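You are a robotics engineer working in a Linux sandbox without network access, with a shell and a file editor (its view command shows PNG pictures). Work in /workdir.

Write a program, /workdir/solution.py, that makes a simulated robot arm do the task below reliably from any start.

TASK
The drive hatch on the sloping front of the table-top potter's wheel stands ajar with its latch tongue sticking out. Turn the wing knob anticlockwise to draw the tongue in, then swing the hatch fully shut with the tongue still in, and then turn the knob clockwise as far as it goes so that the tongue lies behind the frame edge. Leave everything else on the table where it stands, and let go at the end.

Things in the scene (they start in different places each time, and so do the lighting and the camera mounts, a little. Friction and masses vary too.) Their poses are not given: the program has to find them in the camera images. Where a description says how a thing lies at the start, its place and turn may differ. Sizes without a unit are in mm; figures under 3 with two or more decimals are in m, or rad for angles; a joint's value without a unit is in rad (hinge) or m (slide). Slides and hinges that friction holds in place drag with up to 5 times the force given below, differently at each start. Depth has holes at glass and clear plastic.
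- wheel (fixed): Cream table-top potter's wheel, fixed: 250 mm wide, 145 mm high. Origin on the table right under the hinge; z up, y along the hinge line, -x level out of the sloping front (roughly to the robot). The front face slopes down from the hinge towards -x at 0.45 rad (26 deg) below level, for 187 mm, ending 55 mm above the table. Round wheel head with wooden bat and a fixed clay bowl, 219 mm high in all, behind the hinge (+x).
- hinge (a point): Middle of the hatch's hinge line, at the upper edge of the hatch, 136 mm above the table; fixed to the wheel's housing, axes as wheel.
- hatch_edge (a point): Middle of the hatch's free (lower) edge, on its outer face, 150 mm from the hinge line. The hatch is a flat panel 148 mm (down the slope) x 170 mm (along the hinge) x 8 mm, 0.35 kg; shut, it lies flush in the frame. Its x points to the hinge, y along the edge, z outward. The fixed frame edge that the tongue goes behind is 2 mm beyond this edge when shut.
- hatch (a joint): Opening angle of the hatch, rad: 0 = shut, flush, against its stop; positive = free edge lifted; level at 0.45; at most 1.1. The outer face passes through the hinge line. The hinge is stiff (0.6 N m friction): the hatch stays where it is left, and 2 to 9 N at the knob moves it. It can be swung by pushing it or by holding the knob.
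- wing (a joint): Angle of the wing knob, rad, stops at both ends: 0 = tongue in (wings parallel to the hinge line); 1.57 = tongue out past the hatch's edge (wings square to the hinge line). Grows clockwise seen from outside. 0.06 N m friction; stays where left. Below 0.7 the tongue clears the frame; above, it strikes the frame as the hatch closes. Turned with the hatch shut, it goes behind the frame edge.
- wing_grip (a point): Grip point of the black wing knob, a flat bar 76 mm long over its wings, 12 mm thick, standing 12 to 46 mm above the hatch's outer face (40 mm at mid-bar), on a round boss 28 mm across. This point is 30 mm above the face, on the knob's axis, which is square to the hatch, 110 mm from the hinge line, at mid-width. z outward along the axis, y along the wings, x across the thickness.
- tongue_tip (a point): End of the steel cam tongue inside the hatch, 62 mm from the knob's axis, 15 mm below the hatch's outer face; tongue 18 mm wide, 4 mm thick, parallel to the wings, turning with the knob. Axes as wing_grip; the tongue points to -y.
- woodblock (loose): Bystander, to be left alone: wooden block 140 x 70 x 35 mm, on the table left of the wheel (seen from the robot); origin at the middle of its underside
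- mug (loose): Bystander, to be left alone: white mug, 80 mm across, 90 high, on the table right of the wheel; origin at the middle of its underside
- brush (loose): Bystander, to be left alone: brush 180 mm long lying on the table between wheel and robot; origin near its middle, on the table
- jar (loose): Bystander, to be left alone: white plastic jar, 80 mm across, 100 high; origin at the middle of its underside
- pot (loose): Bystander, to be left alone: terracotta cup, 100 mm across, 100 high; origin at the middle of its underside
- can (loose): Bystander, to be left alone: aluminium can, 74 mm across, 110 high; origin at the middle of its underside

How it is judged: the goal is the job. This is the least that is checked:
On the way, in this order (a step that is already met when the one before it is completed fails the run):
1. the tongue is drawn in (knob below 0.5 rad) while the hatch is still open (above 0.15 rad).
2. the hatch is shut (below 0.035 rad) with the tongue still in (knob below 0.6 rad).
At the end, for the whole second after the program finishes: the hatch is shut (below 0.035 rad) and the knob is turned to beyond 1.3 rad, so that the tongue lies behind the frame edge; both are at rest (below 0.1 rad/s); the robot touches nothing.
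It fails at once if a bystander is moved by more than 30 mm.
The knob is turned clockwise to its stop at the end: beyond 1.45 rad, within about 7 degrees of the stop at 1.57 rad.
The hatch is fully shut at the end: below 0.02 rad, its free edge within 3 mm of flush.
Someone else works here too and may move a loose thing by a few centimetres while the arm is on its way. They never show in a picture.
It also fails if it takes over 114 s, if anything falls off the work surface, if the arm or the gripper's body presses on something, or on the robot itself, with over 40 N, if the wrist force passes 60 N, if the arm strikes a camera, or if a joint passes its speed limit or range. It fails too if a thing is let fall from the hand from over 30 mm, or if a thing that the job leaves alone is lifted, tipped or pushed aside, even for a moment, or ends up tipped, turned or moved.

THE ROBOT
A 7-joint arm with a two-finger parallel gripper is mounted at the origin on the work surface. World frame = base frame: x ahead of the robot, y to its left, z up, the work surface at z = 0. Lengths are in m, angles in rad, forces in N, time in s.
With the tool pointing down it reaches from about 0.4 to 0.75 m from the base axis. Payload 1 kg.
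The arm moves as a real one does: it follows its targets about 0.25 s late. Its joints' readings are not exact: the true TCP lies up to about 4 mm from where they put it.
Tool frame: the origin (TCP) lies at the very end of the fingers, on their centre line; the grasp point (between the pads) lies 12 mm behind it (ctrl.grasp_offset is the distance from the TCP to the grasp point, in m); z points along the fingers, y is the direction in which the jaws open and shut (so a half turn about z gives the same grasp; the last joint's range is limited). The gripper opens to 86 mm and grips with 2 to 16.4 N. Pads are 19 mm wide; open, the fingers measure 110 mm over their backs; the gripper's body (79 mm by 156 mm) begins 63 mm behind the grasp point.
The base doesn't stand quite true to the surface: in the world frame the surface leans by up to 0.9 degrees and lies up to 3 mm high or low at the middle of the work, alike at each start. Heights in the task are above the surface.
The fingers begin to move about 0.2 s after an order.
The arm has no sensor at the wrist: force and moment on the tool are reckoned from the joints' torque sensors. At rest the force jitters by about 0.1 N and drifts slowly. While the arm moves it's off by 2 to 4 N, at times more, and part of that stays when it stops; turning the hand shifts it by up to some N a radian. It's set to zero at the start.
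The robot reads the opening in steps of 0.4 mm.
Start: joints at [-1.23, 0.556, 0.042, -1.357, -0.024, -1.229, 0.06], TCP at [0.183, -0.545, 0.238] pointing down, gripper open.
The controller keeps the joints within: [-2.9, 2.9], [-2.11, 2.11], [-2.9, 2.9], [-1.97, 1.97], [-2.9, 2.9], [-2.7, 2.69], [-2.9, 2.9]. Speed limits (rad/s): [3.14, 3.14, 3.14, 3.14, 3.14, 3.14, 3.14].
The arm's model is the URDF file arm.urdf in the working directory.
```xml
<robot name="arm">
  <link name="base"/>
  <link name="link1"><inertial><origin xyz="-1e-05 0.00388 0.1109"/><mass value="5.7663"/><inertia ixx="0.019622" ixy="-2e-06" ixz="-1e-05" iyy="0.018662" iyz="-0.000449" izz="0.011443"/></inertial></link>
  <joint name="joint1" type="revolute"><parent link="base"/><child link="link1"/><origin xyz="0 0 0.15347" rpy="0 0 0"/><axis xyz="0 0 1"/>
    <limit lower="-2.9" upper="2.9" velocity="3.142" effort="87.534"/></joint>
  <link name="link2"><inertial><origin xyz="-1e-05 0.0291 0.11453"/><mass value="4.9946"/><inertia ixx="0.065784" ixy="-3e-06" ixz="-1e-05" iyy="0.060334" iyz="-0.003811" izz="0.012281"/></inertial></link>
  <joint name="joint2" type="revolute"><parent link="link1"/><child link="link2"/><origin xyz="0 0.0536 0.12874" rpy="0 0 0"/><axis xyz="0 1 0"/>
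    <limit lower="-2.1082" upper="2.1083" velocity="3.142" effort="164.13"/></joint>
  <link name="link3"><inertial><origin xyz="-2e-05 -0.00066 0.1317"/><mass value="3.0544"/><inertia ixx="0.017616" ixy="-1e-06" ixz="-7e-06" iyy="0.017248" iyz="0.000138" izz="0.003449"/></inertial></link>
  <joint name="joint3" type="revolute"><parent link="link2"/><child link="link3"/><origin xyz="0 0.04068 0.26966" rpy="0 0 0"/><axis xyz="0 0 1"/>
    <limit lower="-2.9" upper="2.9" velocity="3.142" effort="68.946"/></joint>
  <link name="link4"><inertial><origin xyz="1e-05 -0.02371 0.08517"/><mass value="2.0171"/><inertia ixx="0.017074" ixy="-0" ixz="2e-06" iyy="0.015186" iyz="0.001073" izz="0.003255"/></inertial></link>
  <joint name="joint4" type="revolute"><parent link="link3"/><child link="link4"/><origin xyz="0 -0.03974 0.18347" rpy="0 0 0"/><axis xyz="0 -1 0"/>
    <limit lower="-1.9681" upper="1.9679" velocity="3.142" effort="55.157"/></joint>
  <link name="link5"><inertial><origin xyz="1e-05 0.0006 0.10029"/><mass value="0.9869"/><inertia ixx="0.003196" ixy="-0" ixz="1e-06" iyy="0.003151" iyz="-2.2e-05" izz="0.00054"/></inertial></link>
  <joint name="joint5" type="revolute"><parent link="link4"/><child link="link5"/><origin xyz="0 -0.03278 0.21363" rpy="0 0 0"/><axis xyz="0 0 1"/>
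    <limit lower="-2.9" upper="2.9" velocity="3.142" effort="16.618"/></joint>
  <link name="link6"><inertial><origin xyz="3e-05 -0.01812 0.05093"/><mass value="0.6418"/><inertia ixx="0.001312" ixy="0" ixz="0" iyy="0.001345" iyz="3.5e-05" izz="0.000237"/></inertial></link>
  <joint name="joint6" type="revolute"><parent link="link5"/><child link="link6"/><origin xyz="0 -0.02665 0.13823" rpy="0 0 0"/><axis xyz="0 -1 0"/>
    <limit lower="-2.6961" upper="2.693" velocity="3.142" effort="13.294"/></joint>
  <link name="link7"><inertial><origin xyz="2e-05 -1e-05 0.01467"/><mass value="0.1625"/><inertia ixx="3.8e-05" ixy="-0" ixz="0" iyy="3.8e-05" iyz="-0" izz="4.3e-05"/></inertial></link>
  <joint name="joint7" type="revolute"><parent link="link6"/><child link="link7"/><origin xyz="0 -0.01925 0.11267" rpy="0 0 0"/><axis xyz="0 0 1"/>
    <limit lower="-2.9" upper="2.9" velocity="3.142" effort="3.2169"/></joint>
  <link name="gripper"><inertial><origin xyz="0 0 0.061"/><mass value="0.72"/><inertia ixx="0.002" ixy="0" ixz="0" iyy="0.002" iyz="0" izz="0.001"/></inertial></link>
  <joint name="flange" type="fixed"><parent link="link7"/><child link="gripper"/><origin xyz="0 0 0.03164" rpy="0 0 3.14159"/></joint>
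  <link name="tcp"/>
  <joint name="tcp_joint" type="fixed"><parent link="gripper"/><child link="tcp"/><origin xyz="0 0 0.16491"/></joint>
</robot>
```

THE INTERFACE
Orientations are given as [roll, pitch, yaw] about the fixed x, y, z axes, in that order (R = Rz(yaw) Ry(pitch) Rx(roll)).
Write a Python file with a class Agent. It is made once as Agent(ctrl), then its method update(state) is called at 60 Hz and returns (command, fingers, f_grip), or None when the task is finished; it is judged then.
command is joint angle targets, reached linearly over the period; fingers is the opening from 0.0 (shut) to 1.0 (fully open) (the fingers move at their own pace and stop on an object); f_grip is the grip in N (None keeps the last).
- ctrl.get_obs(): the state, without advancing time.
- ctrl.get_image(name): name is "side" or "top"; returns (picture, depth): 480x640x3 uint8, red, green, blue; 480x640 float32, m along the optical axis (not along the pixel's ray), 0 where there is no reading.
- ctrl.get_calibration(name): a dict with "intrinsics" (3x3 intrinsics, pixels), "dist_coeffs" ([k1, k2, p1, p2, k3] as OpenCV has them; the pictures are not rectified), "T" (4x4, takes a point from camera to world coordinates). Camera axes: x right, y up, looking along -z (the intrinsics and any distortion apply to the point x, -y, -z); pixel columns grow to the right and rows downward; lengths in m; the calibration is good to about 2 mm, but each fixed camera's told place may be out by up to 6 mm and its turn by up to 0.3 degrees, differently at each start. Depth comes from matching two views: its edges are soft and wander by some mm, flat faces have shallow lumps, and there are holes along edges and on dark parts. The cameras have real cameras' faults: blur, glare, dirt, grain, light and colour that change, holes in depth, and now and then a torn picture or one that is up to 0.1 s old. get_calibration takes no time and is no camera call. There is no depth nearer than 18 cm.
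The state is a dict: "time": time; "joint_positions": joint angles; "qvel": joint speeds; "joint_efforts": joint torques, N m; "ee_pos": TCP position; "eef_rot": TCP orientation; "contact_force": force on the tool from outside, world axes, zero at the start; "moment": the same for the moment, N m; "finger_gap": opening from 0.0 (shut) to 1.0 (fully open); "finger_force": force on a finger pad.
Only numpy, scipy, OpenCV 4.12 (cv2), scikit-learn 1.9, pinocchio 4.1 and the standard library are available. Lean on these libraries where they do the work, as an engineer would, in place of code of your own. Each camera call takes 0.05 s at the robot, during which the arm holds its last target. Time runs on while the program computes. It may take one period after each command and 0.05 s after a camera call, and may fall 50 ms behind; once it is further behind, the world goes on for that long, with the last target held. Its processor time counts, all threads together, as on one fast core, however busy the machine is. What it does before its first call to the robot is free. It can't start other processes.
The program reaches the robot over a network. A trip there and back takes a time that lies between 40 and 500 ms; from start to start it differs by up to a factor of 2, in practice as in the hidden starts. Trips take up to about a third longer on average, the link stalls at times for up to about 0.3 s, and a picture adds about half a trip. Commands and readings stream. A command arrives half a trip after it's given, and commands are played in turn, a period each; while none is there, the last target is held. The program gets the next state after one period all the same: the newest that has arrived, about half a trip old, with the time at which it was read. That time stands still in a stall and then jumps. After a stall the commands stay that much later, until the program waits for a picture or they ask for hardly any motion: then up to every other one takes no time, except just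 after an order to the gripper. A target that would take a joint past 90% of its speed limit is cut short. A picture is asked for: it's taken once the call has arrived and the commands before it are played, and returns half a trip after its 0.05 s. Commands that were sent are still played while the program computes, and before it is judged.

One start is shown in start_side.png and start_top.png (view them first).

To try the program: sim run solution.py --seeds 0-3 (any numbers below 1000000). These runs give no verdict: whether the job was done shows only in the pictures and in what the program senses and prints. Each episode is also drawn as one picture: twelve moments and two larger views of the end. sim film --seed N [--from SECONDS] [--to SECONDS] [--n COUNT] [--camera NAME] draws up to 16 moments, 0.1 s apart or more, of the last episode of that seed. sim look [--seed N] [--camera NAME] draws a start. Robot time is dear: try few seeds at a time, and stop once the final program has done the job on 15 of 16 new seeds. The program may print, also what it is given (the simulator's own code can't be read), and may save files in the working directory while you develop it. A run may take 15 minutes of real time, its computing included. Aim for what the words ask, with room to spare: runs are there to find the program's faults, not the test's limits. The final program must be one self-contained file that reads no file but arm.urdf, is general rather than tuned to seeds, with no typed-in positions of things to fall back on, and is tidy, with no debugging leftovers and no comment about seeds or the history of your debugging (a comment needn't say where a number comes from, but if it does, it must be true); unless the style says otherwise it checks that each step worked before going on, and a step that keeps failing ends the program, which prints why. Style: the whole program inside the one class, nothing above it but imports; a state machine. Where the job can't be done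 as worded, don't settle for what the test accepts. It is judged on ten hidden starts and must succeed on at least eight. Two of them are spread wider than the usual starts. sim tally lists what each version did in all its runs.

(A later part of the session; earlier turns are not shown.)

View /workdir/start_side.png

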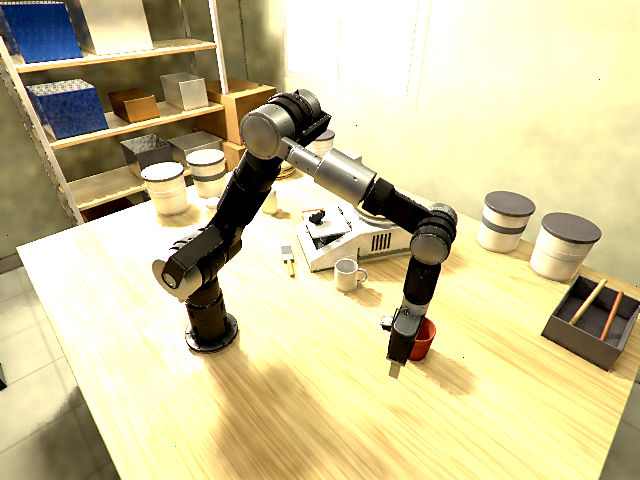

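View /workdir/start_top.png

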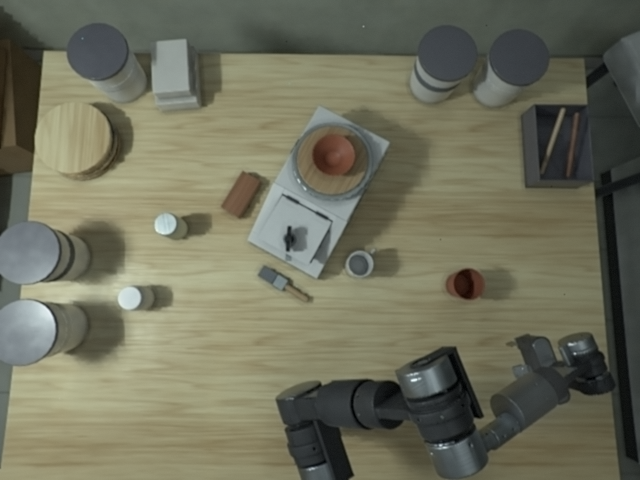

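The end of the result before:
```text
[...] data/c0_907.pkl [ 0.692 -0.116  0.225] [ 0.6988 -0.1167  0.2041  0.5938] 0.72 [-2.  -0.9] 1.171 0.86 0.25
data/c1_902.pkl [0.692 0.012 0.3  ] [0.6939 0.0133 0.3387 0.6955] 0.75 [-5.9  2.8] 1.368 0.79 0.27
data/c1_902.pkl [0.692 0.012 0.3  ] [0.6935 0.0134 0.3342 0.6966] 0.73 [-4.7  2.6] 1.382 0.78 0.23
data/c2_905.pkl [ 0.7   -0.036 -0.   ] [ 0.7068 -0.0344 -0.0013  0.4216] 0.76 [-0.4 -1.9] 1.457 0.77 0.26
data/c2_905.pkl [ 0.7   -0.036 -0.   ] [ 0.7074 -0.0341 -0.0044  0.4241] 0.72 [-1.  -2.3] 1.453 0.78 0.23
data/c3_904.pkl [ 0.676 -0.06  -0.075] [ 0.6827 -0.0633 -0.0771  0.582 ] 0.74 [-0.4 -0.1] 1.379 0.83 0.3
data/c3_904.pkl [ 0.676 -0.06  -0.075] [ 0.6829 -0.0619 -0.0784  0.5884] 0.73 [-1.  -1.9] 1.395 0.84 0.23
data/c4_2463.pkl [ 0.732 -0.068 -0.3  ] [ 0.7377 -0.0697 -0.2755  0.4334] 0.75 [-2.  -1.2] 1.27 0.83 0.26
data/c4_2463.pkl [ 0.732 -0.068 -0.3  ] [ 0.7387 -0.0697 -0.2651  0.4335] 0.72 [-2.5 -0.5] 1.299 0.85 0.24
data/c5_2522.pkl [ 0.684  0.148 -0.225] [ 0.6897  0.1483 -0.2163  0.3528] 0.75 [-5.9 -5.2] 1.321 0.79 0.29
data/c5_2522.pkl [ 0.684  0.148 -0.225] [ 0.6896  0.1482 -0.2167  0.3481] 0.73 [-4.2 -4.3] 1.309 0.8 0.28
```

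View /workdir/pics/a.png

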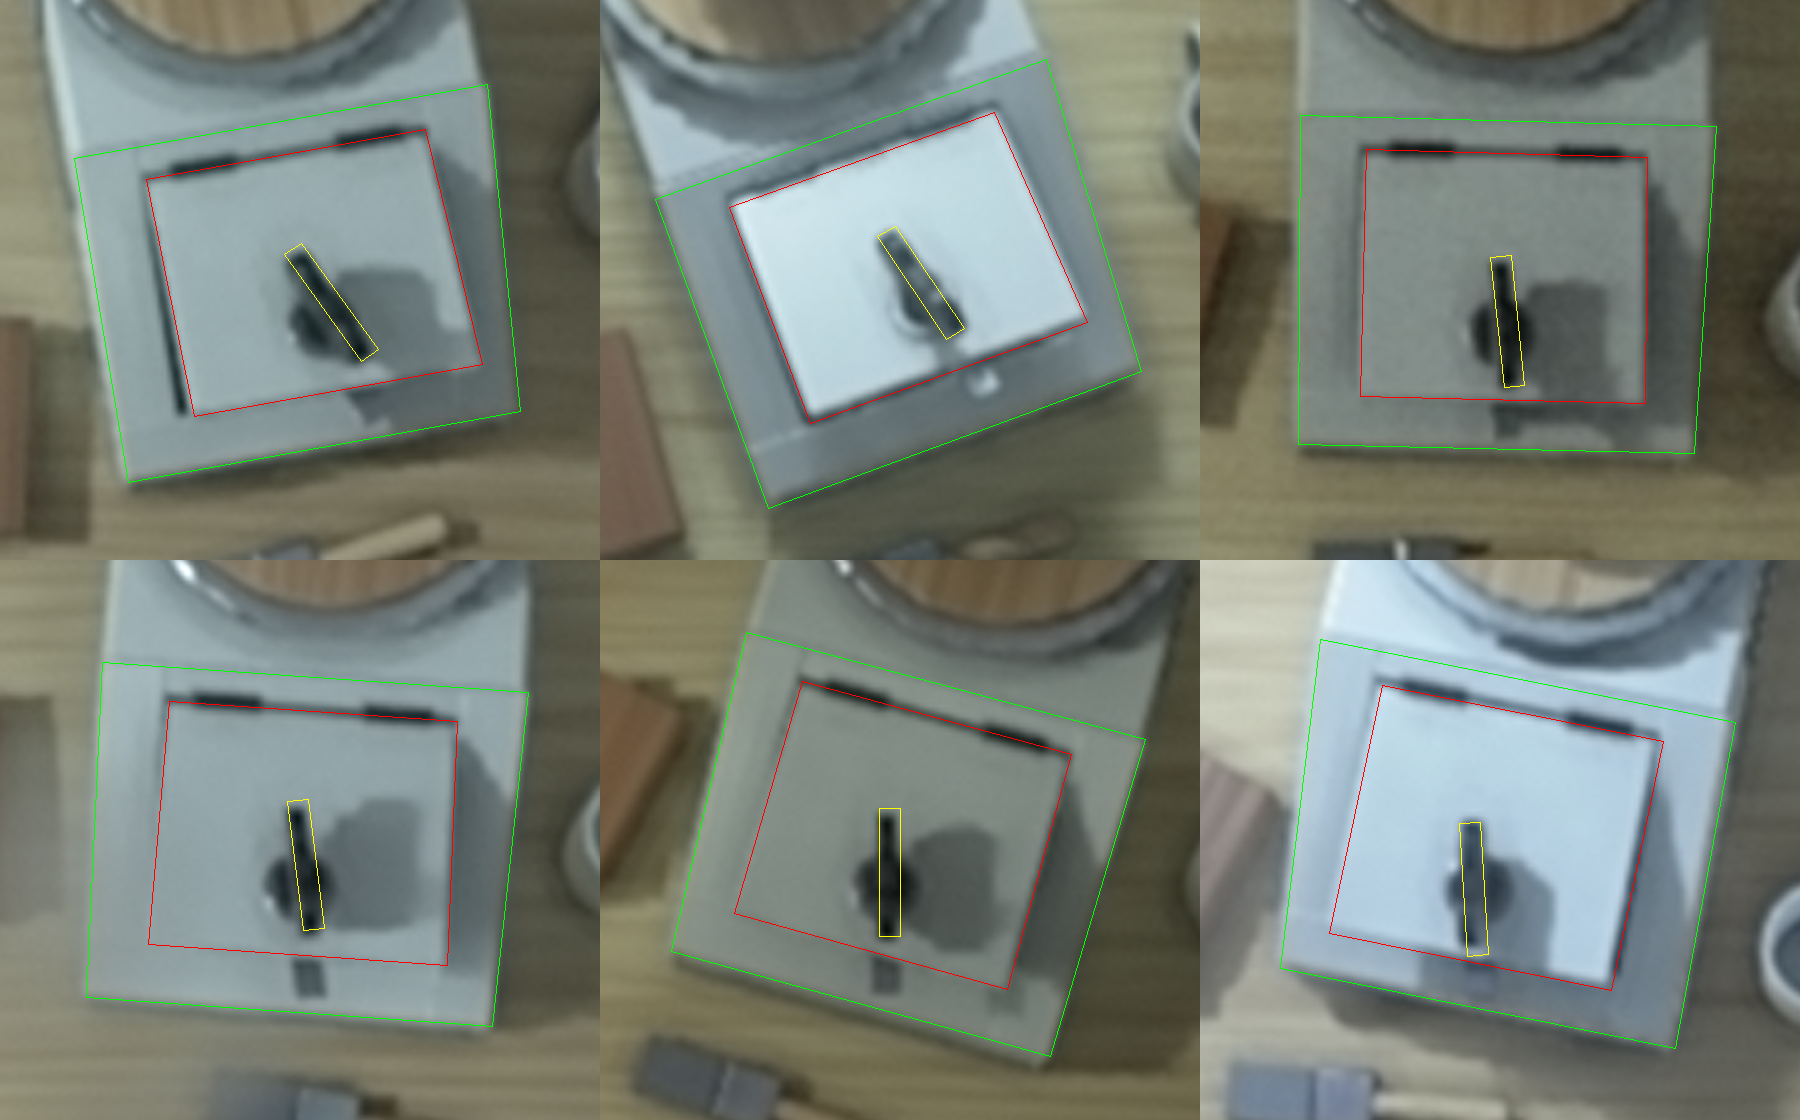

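```bash
cd /workdir; cp vis.py probe.py; cat >> probe.py <<'E'

    def __init__(self, ctrl):
        self.ctrl = ctrl
        self.model = pin.buildModelFromUrdf("arm.urdf")
        self.data = self.model.createData()
        self.tcp = self.model.getFrameId("tcp")
        self.camera = ctrl.get_calibration("top")
        self.q = None; self.fingers=1.; self.grip=16.4; self.log=[]; self.tag=''
        self.steps=self.run()
    def update(self, state):
        self.obs=state
        if self.q is None: self.q=np.array(state["joint_positions"])
        try: next(self.steps)
        except StopIteration:
            import pickle,os; pickle.dump((self.log,self.wheel.homogeneous,self.hatch,self.wing),open('/workdir/data/probe_%d.pkl'%(self.wheel.translation[1]*1000),'wb')); return None
        self.log.append(dict(state,q=self.q.copy(),cmd=self.fk(self.q).homogeneous,tag=self.tag,K=self.knob_frame(self.wheel,self.hatch,self.wing).homogeneous))
        return self.q,self.fingers,self.grip
    def fk(self,q):
        pin.framesForwardKinematics(self.model,self.data,q);return self.data.oMf[self.tcp].copy()
    def ik(self,goal,q):
        q=q.copy();free=[0,1,3,4,5,6]
        for _ in range(60):
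            e=pin.log6(self.fk(q).actInv(goal)).vector
            if np.linalg.norm(e)<1e-5: return q
            J=pin.computeFrameJacobian(self.model,self.data,q,self.tcp)[:,free]
            dq=np.linalg.solve(J.T@J+1e-6*np.eye(6),J.T@e)
            q[free]+=dq/max(1,abs(dq).max()/.3)
    def tool(self,h,w,off=(0,0,0)):
        return self.knob_frame(self.wheel,h,w)*self.frame('z',np.pi/2,off)*self.frame('x',np.pi,(0,0,-.010))*self.frame('z',self.flip)
    def wait(self,t):
        t0=self.obs['time']
        while self.obs['time']<t0+t: yield
    def ramp(self,t):
        n=int(t*60)
        for i in range(1,n+1): yield .5-.5*np.cos(np.pi*i/n)
    def go(self,h,w,off,t):
        a=np.r_[self.hatch,self.wing,self.off];b=np.r_[h,w,off]
        for s in self.ramp(t):
            c=a+s*(b-a);self.hatch,self.wing,self.off=c[0],c[1],c[2:]
            self.q=self.ik(self.tool(self.hatch,self.wing,self.off),self.q);yield
    def rep(self,n):
        self.tag=n
        yield from self.wait(1.3)
        K=self.knob_frame(self.wheel,self.hatch,self.wing);o=self.obs
        dR=K.rotation.T@pin.log3(self.fk(o['joint_positions']).rotation@self.fk(self.q).rotation.T)
        print(n,'F',(K.rotation.T@o['contact_force']).round(1),'M',(K.rotation.T@o['moment']).round(2),'defl',(K.rotation.T@(o['ee_pos']-self.fk(self.q).translation)*1e3).round(1),dR.round(3),'gap',round(o['finger_gap']*86,1),round(o['finger_force'],1))
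    def run(self):
        g,c=self.merge([self.ctrl.get_image('top') for _ in range(2)]);T=self.fit_table(c);p=(c-T.translation)@T.rotation
        pa,sh=self.fit_wheel(p,self.search_wheel(p));W=T*self.frame('z',pa[2],(pa[0],pa[1],0))
        o,w,s=self.fit_knob(g,W,pa[3]);self.wheel=W*self.frame(at=(*(o*.6),0));self.hatch=pa[3];self.wing=w
        self.wheel.translation[2]-=(T*np.array([.55,0,0]))[2]
        print(pa,o,w)
        best=[]
        for self.flip in(0,np.pi):
          for q3 in np.arange(-1.2,1.3,.2):
            q=np.array([-.6*q3,.6,q3,-1.5,0,-1,0]);m=9;first=None
            for h,ww,z in((self.hatch,w,.1),(self.hatch,w,0),(self.hatch,.15,0),(0,.15,0),(0,1.7,0),(0,1.57,.08)):
                q=self.ik(self.tool(h,ww,(0,0,z)),q)
                if q is None: m=-9;break
                if first is None: first=q
                m=min(m,(self.model.upperPositionLimit-abs(q)).min(),-q[5]-.1)
            best.append((m-.05*abs(q3),self.flip,q3,first))
        m,self.flip,q3,first=max(best,key=lambda b:b[0]);print(m,self.flip,first)
        q0=self.q
        yield from self.rep('start')
        for s in self.ramp(3): self.q=q0+s*(first-q0);yield
        self.off=np.array([0,0,.1]);self.fingers=.6
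        yield from self.go(self.hatch,w,(0,0,0),1.5)
        yield from self.rep('down')
        self.fingers=0;self.grip=3
        yield from self.rep('soft');yield from self.rep('soft')
        self.grip=16.4
        yield from self.rep('hard')
        h=self.hatch
        for d in((.003,0,0),(-.003,0,0),(0,0,0),(0,.003,0),(0,0,0)):
            yield from self.go(h,w,d,.4);yield from self.rep(str(d))
        for ww in(.9,.5,.15):
            yield from self.go(h,ww,(0,0,0),1);yield from self.rep('w%.2f'%ww)
        for hh in(.2,.06,.03,0,-.03,-.06):
            yield from self.go(hh,.15,(0,0,0),.4+6*(self.hatch-hh));yield from self.rep('h%.2f'%hh)
        for ww in(.7,1.3,1.5,1.6,1.7,1.8):
            yield from self.go(-.03,ww,(0,0,0),.4+(ww-self.wing)*2);yield from self.rep('w%.2f'%ww)
        self.fingers=.6
        yield from self.rep('open')
        yield from self.go(0,1.7,(0,0,.08),1);yield from self.rep('up')
E
sim run probe.py --seeds 0-1
```

```text
seed 0: ran (59.77 s, 0.44 s of it while the program computed)
  peaks (forces smoothed over 0.04 s; joint_speed as a share of its limit): {'wrist_N': 33.92, 'joint_speed': 0.27}
  printed:
    [ 0.68317626 -0.06307969 -0.07695451  0.57789485] [-0.00081288 -0.00044378] 1.3941076766519511
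    0.21018482639937958 0 [ 0.2407888   1.10524032 -1.2        -0.80878715  0.92242424 -1.76484749
     -0.60981092]
    start F [0.6 0.5 0.3] M [ 0.08 -0.1  -0.05] defl [-0.   0.2  0. ] [ 0. -0.  0.] gap 86.0 0.0
    down F [ 2.2 -9.  -0.8] M [-1.46 -0.4   0.41] defl [0.  0.  0.1] [ 0. -0.  0.] gap 51.7 0.0
    soft F [ 1.7 -8.9 -0.6] M [-1.45 -0.36  0.43] defl [-0.5  0.   0. ] [-0.     0.     0.002] gap 12.1 3.0
    soft F [ 2.3 -9.  -0.2] M [-1.48 -0.45  0.43] defl [-0.4 -0.   0.1] [-0.     0.001  0.001] gap 12.1 3.0
    hard F [ 2.  -9.4 -0.1] M [-1.55 -0.45  0.52] defl [-0.4 -0.   0.1] [-0.     0.001  0.004] gap 12.1 16.4
    (0.003, 0, 0) F [-3.6 -8.8  4.1] M [-1.44  0.55  0.54] defl [-3.3 -0.   0. ] [-0.     0.005  0.003] gap 12.1 16.4
    (-0.003, 0, 0) F [  4.2 -10.7   3.3] M [-1.77 -0.77  0.63] defl [2.5 0.1 0. ] [ 0.001 -0.005 -0.002] gap 12.1 16.4
    (0, 0, 0) F [ 7.9 -8.8  2.2] M [-1.39 -1.49  0.63] defl [-0.6  0.   0. ] [ 0.    -0.005 -0.002] gap 12.1 16.4
    (0, 0.003, 0) F [  8.8 -10.1  -2.2] M [-1.64 -1.76  0.65] defl [-0.6 -3.   0.1] [-0.002 -0.001 -0.003] gap 12.1 16.4
    (0, 0, 0) F [ 7.7 -8.8  0.2] M [-1.42 -1.57  0.58] defl [-0.5 -0.   0. ] [-0.    -0.001 -0.001] gap 12.1 16.4
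    w0.90 F [  0.6 -11.8   3.9] M [-2.15 -0.43  0.29] defl [-1.9  0.5 -0. ] [-0.     0.004 -0.003] gap 12.1 16.4
    w0.50 F [ -3.6 -13.7   4.6] M [-2.55  0.33  0.4 ] defl [-2.8  1.6 -0. ] [ 0.002  0.007 -0.003] gap 12.1 16.4
    w0.15 F [ -9.3 -14.3   4.7] M [-2.66  1.35  0.56] defl [-3.3  2.7 -0. ] [ 0.005  0.009 -0.003] gap 12.1 16.4
    h0.20 F [ -4.6 -10.    9.6] M [-1.85  0.74  0.52] defl [-2.3  3.   0.4] [ 0.01   0.008 -0.002] gap 12.1 16.5
    h0.06 F [ -5.4 -10.4   8.4] M [-1.9   1.21  0.6 ] defl [-1.7  3.4  1.8] [ 0.013  0.006 -0.002] gap 12.1 16.4
    h0.03 F [ -5.8 -10.8   8.4] M [-1.93  1.3   0.59] defl [-1.6  3.5  1.8] [ 0.013  0.005 -0.002] gap 12.1 16.4
    h0.00 F [ -6.6 -10.7   8.3] M [-1.88  1.44  0.6 ] defl [-1.5  3.5  1.7] [ 0.013  0.005 -0.002] gap 12.1 16.4
    h-0.03 F [-5.4 -9.4 22.5] M [-1.64  1.61  0.64] defl [-0.9  3.7  4.3] [0.014 0.004 0.   ] gap 12.1 16.5
    h-0.06 F [-5.7 -8.1 34.2] M [-1.24  1.69  0.6 ] defl [0.1 3.8 6.1] [ 0.016  0.002 -0.001] gap 12.8 16.6
    w0.70 F [-0.4 -8.  18.6] M [-1.49  0.43  0.76] defl [-1.   2.9  2.1] [0.009 0.    0.005] gap 12.5 16.3
    w1.30 F [ 3.6 -5.1 15.3] M [-1.22 -0.58  0.62] defl [-0.6  2.4  2.1] [0.009 0.001 0.005] gap 12.1 16.3
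    w1.50 F [ 4.2 -3.2 14.5] M [-0.89 -0.83  0.52] defl [-0.4  2.3  2.1] [0.009 0.001 0.005] gap 12.1 16.4
    w1.60 F [ 4.4 -1.5 13.6] M [-0.61 -0.94  0.45] defl [-0.3  2.2  2.1] [0.009 0.001 0.005] gap 12.1 16.4
    w1.70 F [ 5.6 -3.4 11. ] M [-0.76 -1.09  0.78] defl [-0.6  1.9  1.9] [0.008 0.002 0.013] gap 13.6 18.3
    w1.80 F [ 5.1 -2.  11.6] M [-0.49 -0.94  0.87] defl [-0.7  1.5  1.8] [0.007 0.002 0.017] gap 15.2 21.1
    open F [ 3.3 -5.3 -0.1] M [-1.18 -0.69  0.19] defl [-3.8 -2.  -0.9] [-0.004  0.008  0.001] gap 51.7 0.0
    up F [ 3.  -6.  -0.8] M [-1.31 -0.57  0.24] defl [0.4 0.2 0.2] [ 0.    -0.001 -0.   ] gap 51.7 0.0
seed 1: ran (59.58 s, 0.41 s of it while the program computed)
  peaks (forces smoothed over 0.04 s; joint_speed as a share of its limit): {'wrist_N': 18.49, 'joint_speed': 0.37}
  printed:
    [0.69406381 0.01327551 0.33894549 0.69378009] [-0.0063666   0.00287909] 1.3821988909871075
    0.2899442794262031 3.141592653589793 [ 0.22048443  1.18511463 -1.2        -0.52395832  0.90759162 -1.9324225
      2.3024958 ]
    start F [-0.9  0.2  0.4] M [-0.01  0.01 -0.02] defl [0.  0.1 0.1] [ 0. -0.  0.] gap 86.0 0.0
    down F [-4.2 -3.2  0.4] M [ 0.04  0.11 -0.25] defl [ 0. -0.  0.] [-0. -0.  0.] gap 51.7 0.0
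    soft F [ 1.8 -4.2 -1.2] M [-0.04 -0.97 -0.15] defl [3.5 0.1 0. ] [ 0.001 -0.009 -0.001] gap 28.4 2.9
    soft F [ 2.3 -3.2 -0.4] M [ 0.02 -0.98 -0.15] defl [3.9 0.1 0. ] [ 0.002 -0.009 -0.001] gap 27.2 3.0
    hard F [11.3 -1.3 -2.3] M [ 0.16 -2.56 -0.1 ] defl [10.5 -0.4  0. ] [ 0.005 -0.024 -0.005] gap 12.1 16.3
    (0.003, 0, 0) F [ 8.3 -0.8  0.3] M [ 0.4  -1.93 -0.02] defl [ 7.6 -0.4 -0. ] [ 0.006 -0.02  -0.005] gap 12.1 16.3
    (-0.003, 0, 0) F [11.8  0.1  1.5] M [ 0.55 -2.58 -0.05] defl [13.5 -0.4 -0. ] [ 0.006 -0.026 -0.006] gap 12.1 16.3
    (0, 0, 0) F [11.8  0.   1.5] M [ 0.54 -2.58 -0.06] defl [10.5 -0.4 -0.1] [ 0.006 -0.026 -0.006] gap 12.1 16.3
    (0, 0.003, 0) F [ 9.7 -3.3 -0.5] M [ 0.03 -2.26 -0.07] defl [10.5 -3.4 -0. ] [ 0.001 -0.024 -0.007] gap 12.1 16.3
    (0, 0, 0) F [10.2 -1.8  1.8] M [ 0.29 -2.29 -0.06] defl [10.5 -0.4 -0.1] [ 0.002 -0.024 -0.005] gap 12.1 16.3
    w0.90 F [12.4 -6.8  1.8] M [-0.87 -2.54 -0.34] defl [10.4 -5.7 -0. ] [-0.009 -0.026 -0.014] gap 12.1 16.4
    w0.50 F [ 12.6 -10.2   1.8] M [-1.81 -2.38 -0.28] defl [ 8.6 -9.6 -0. ] [-0.019 -0.024 -0.014] gap 12.1 16.4
    w0.15 F [ 12.  -13.9   1.4] M [-2.52 -1.98 -0.13] defl [  5.9 -12.2   0. ] [-0.027 -0.019 -0.013] gap 12.1 16.4
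    h0.20 F [ 12.6 -10.    0.7] M [-2.06 -1.89 -0.21] defl [  7.8 -12.1   0.6] [-0.03  -0.018 -0.003] gap 12.5 16.7
    h0.06 F [ 10.5 -11.8   1.8] M [-2.42 -1.5  -0.28] defl [  8.8 -11.8   3. ] [-0.031 -0.019 -0.001] gap 12.8 17.2
    h0.03 F [  9.8 -13.5   1.9] M [-2.71 -1.27 -0.25] defl [  9.3 -11.7   4.5] [-0.032 -0.021 -0.   ] gap 13.2 17.4
    h0.00 F [  9.6 -14.1   1. ] M [-2.65 -1.23 -0.24] defl [  9.4 -11.6   4.7] [-0.032 -0.02   0.001] gap 13.2 17.5
    h-0.03 F [ 10.3 -13.5   0.4] M [-2.4  -1.19 -0.13] defl [  9.4 -11.6   4.4] [-0.033 -0.019  0.001] gap 13.2 17.5
    h-0.06 F [  8.8 -11.9   1.4] M [-2.38 -1.07 -0.27] defl [  9.3 -11.6   4.2] [-0.033 -0.019  0.001] gap 13.2 17.5
    w0.70 F [12.3 -4.4 -0.8] M [-0.92 -2.46 -0.16] defl [11.7 -6.   1.3] [-0.014 -0.031  0.   ] gap 12.8 16.1
    w1.30 F [7.7 0.1 2.5] M [ 0.4  -1.8  -0.05] defl [11.4  1.2  1.3] [ 0.004 -0.029  0.001] gap 12.1 16.2
    w1.50 F [5.8 3.9 3.1] M [ 0.82 -1.46 -0.01] defl [10.4  3.3  1.3] [ 0.01  -0.026  0.002] gap 12.1 16.3
    w1.60 F [5.9 3.1 4.3] M [ 0.82 -1.33  0.32] defl [9.7 4.3 1.3] [ 0.012 -0.024  0.008] gap 12.1 16.5
    w1.70 F [4.1 2.8 3. ] M [ 1.24 -1.2   0.52] defl [9.2 5.5 1.3] [ 0.015 -0.023  0.014] gap 13.6 18.6
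    w1.80 F [3.8 2.9 3.9] M [ 1.4  -1.08  0.68] defl [8.5 6.8 1.3] [ 0.017 -0.022  0.017] gap 15.2 21.3
    open F [-3.7 -7.5  0.1] M [-0.48  0.06 -0.12] defl [-0.3 -0.   0. ] [-0.     0.     0.001] gap 51.7 0.0
    up F [-4.7 -6.4  0.5] M [-0.46  0.14 -0.23] defl [-0.2 -0.1 -0.2] [-0.  0. -0.] gap 51.7 0.0
seed 0 drawn, picture: /workdir/pics/film_8_0.png
seed 1 drawn, picture: /workdir/pics/film_8_1.png
2 run
```

```bash
cd /workdir; ls data; python -c "import matplotlib" ; cat > pl.py <<'E'
import pickle,sys,numpy as np,cv2
def plot(t,series,fn,tags=None):
    W=1800;H=240;out=[]
    for name,Y in series:
        Y=np.array(Y).reshape(len(t),-1);im=np.full((H,W,3),255,np.uint8);lo,hi=Y.min(),Y.max()+1e-9
        X=(t-t[0])/(t[-1]-t[0])*(W-60)+55
        for v in np.linspace(lo,hi,6):
            y=int(H-10-(v-lo)/(hi-lo)*(H-30));cv2.line(im,(50,y),(W,y),(225,)*3);cv2.putText(im,'%.2f'%v,(0,y+4),0,.4,(0,0,0))
        for s in range(int(t[0])+1,int(t[-1])+1):
            x=int((s-t[0])/(t[-1]-t[0])*(W-60)+55);cv2.line(im,(x,0),(x,H),(235,)*3)
            if s%2==0:cv2.putText(im,str(s),(x,H-1),0,.35,(0,0,0))
        for k in range(Y.shape[1]):
            cv2.polylines(im,[np.c_[X,H-10-(Y[:,k]-lo)/(hi-lo)*(H-30)].astype(np.int32)],False,[(0,0,255),(0,160,0),(255,0,0)][k%3])
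        cv2.putText(im,name,(60,14),0,.5,(0,0,0));out.append(im)
    if tags:
        for i in range(1,len(t)):
            if tags[i]!=tags[i-1]: cv2.putText(out[0],tags[i],(int(X[i]),30+12*(i%3)),0,.35,(0,0,0))
    cv2.imwrite(fn,np.vstack(out))
if __name__=='__main__':
    S=[]
    log,*_=pickle.load(open(sys.argv[1],'rb'));log=log[350:]
    t=np.arange(len(log))/60
    F=[l['K'][:3,:3].T@l['contact_force'] for l in log];D=[l['K'][:3,:3].T@(l['ee_pos']-l['cmd'][:3,3])*1e3 for l in log]
    plot(t,[('F',F),('defl',np.clip(D,-15,15)),('gap',[min(l['finger_gap']*86,20) for l in log]),('tau7',[l['joint_efforts'][6] for l in log]),('Mz',[l['K'][:3,2]@l['moment'] for l in log])],sys.argv[2],[l['tag'] for l in log])
E
python pl.py data/probe_-6*.pkl pics/a.png;python pl.py data/probe_1*.pkl pics/b.png
```

View /workdir/pics/a.png

View /workdir/pics/b.png

View /workdir/pics/film_8_1.png

```text
c0_907.pkl
c1_902.pkl
c2_905.pkl
c3_904.pkl
c4_2463.pkl
c5_2522.pkl
probe_-63.pkl
probe_13.pkl
Traceback (most recent call last):
  File "<string>", line 1, in <module>
    import matplotlib
ModuleNotFoundError: No module named 'matplotlib'
```

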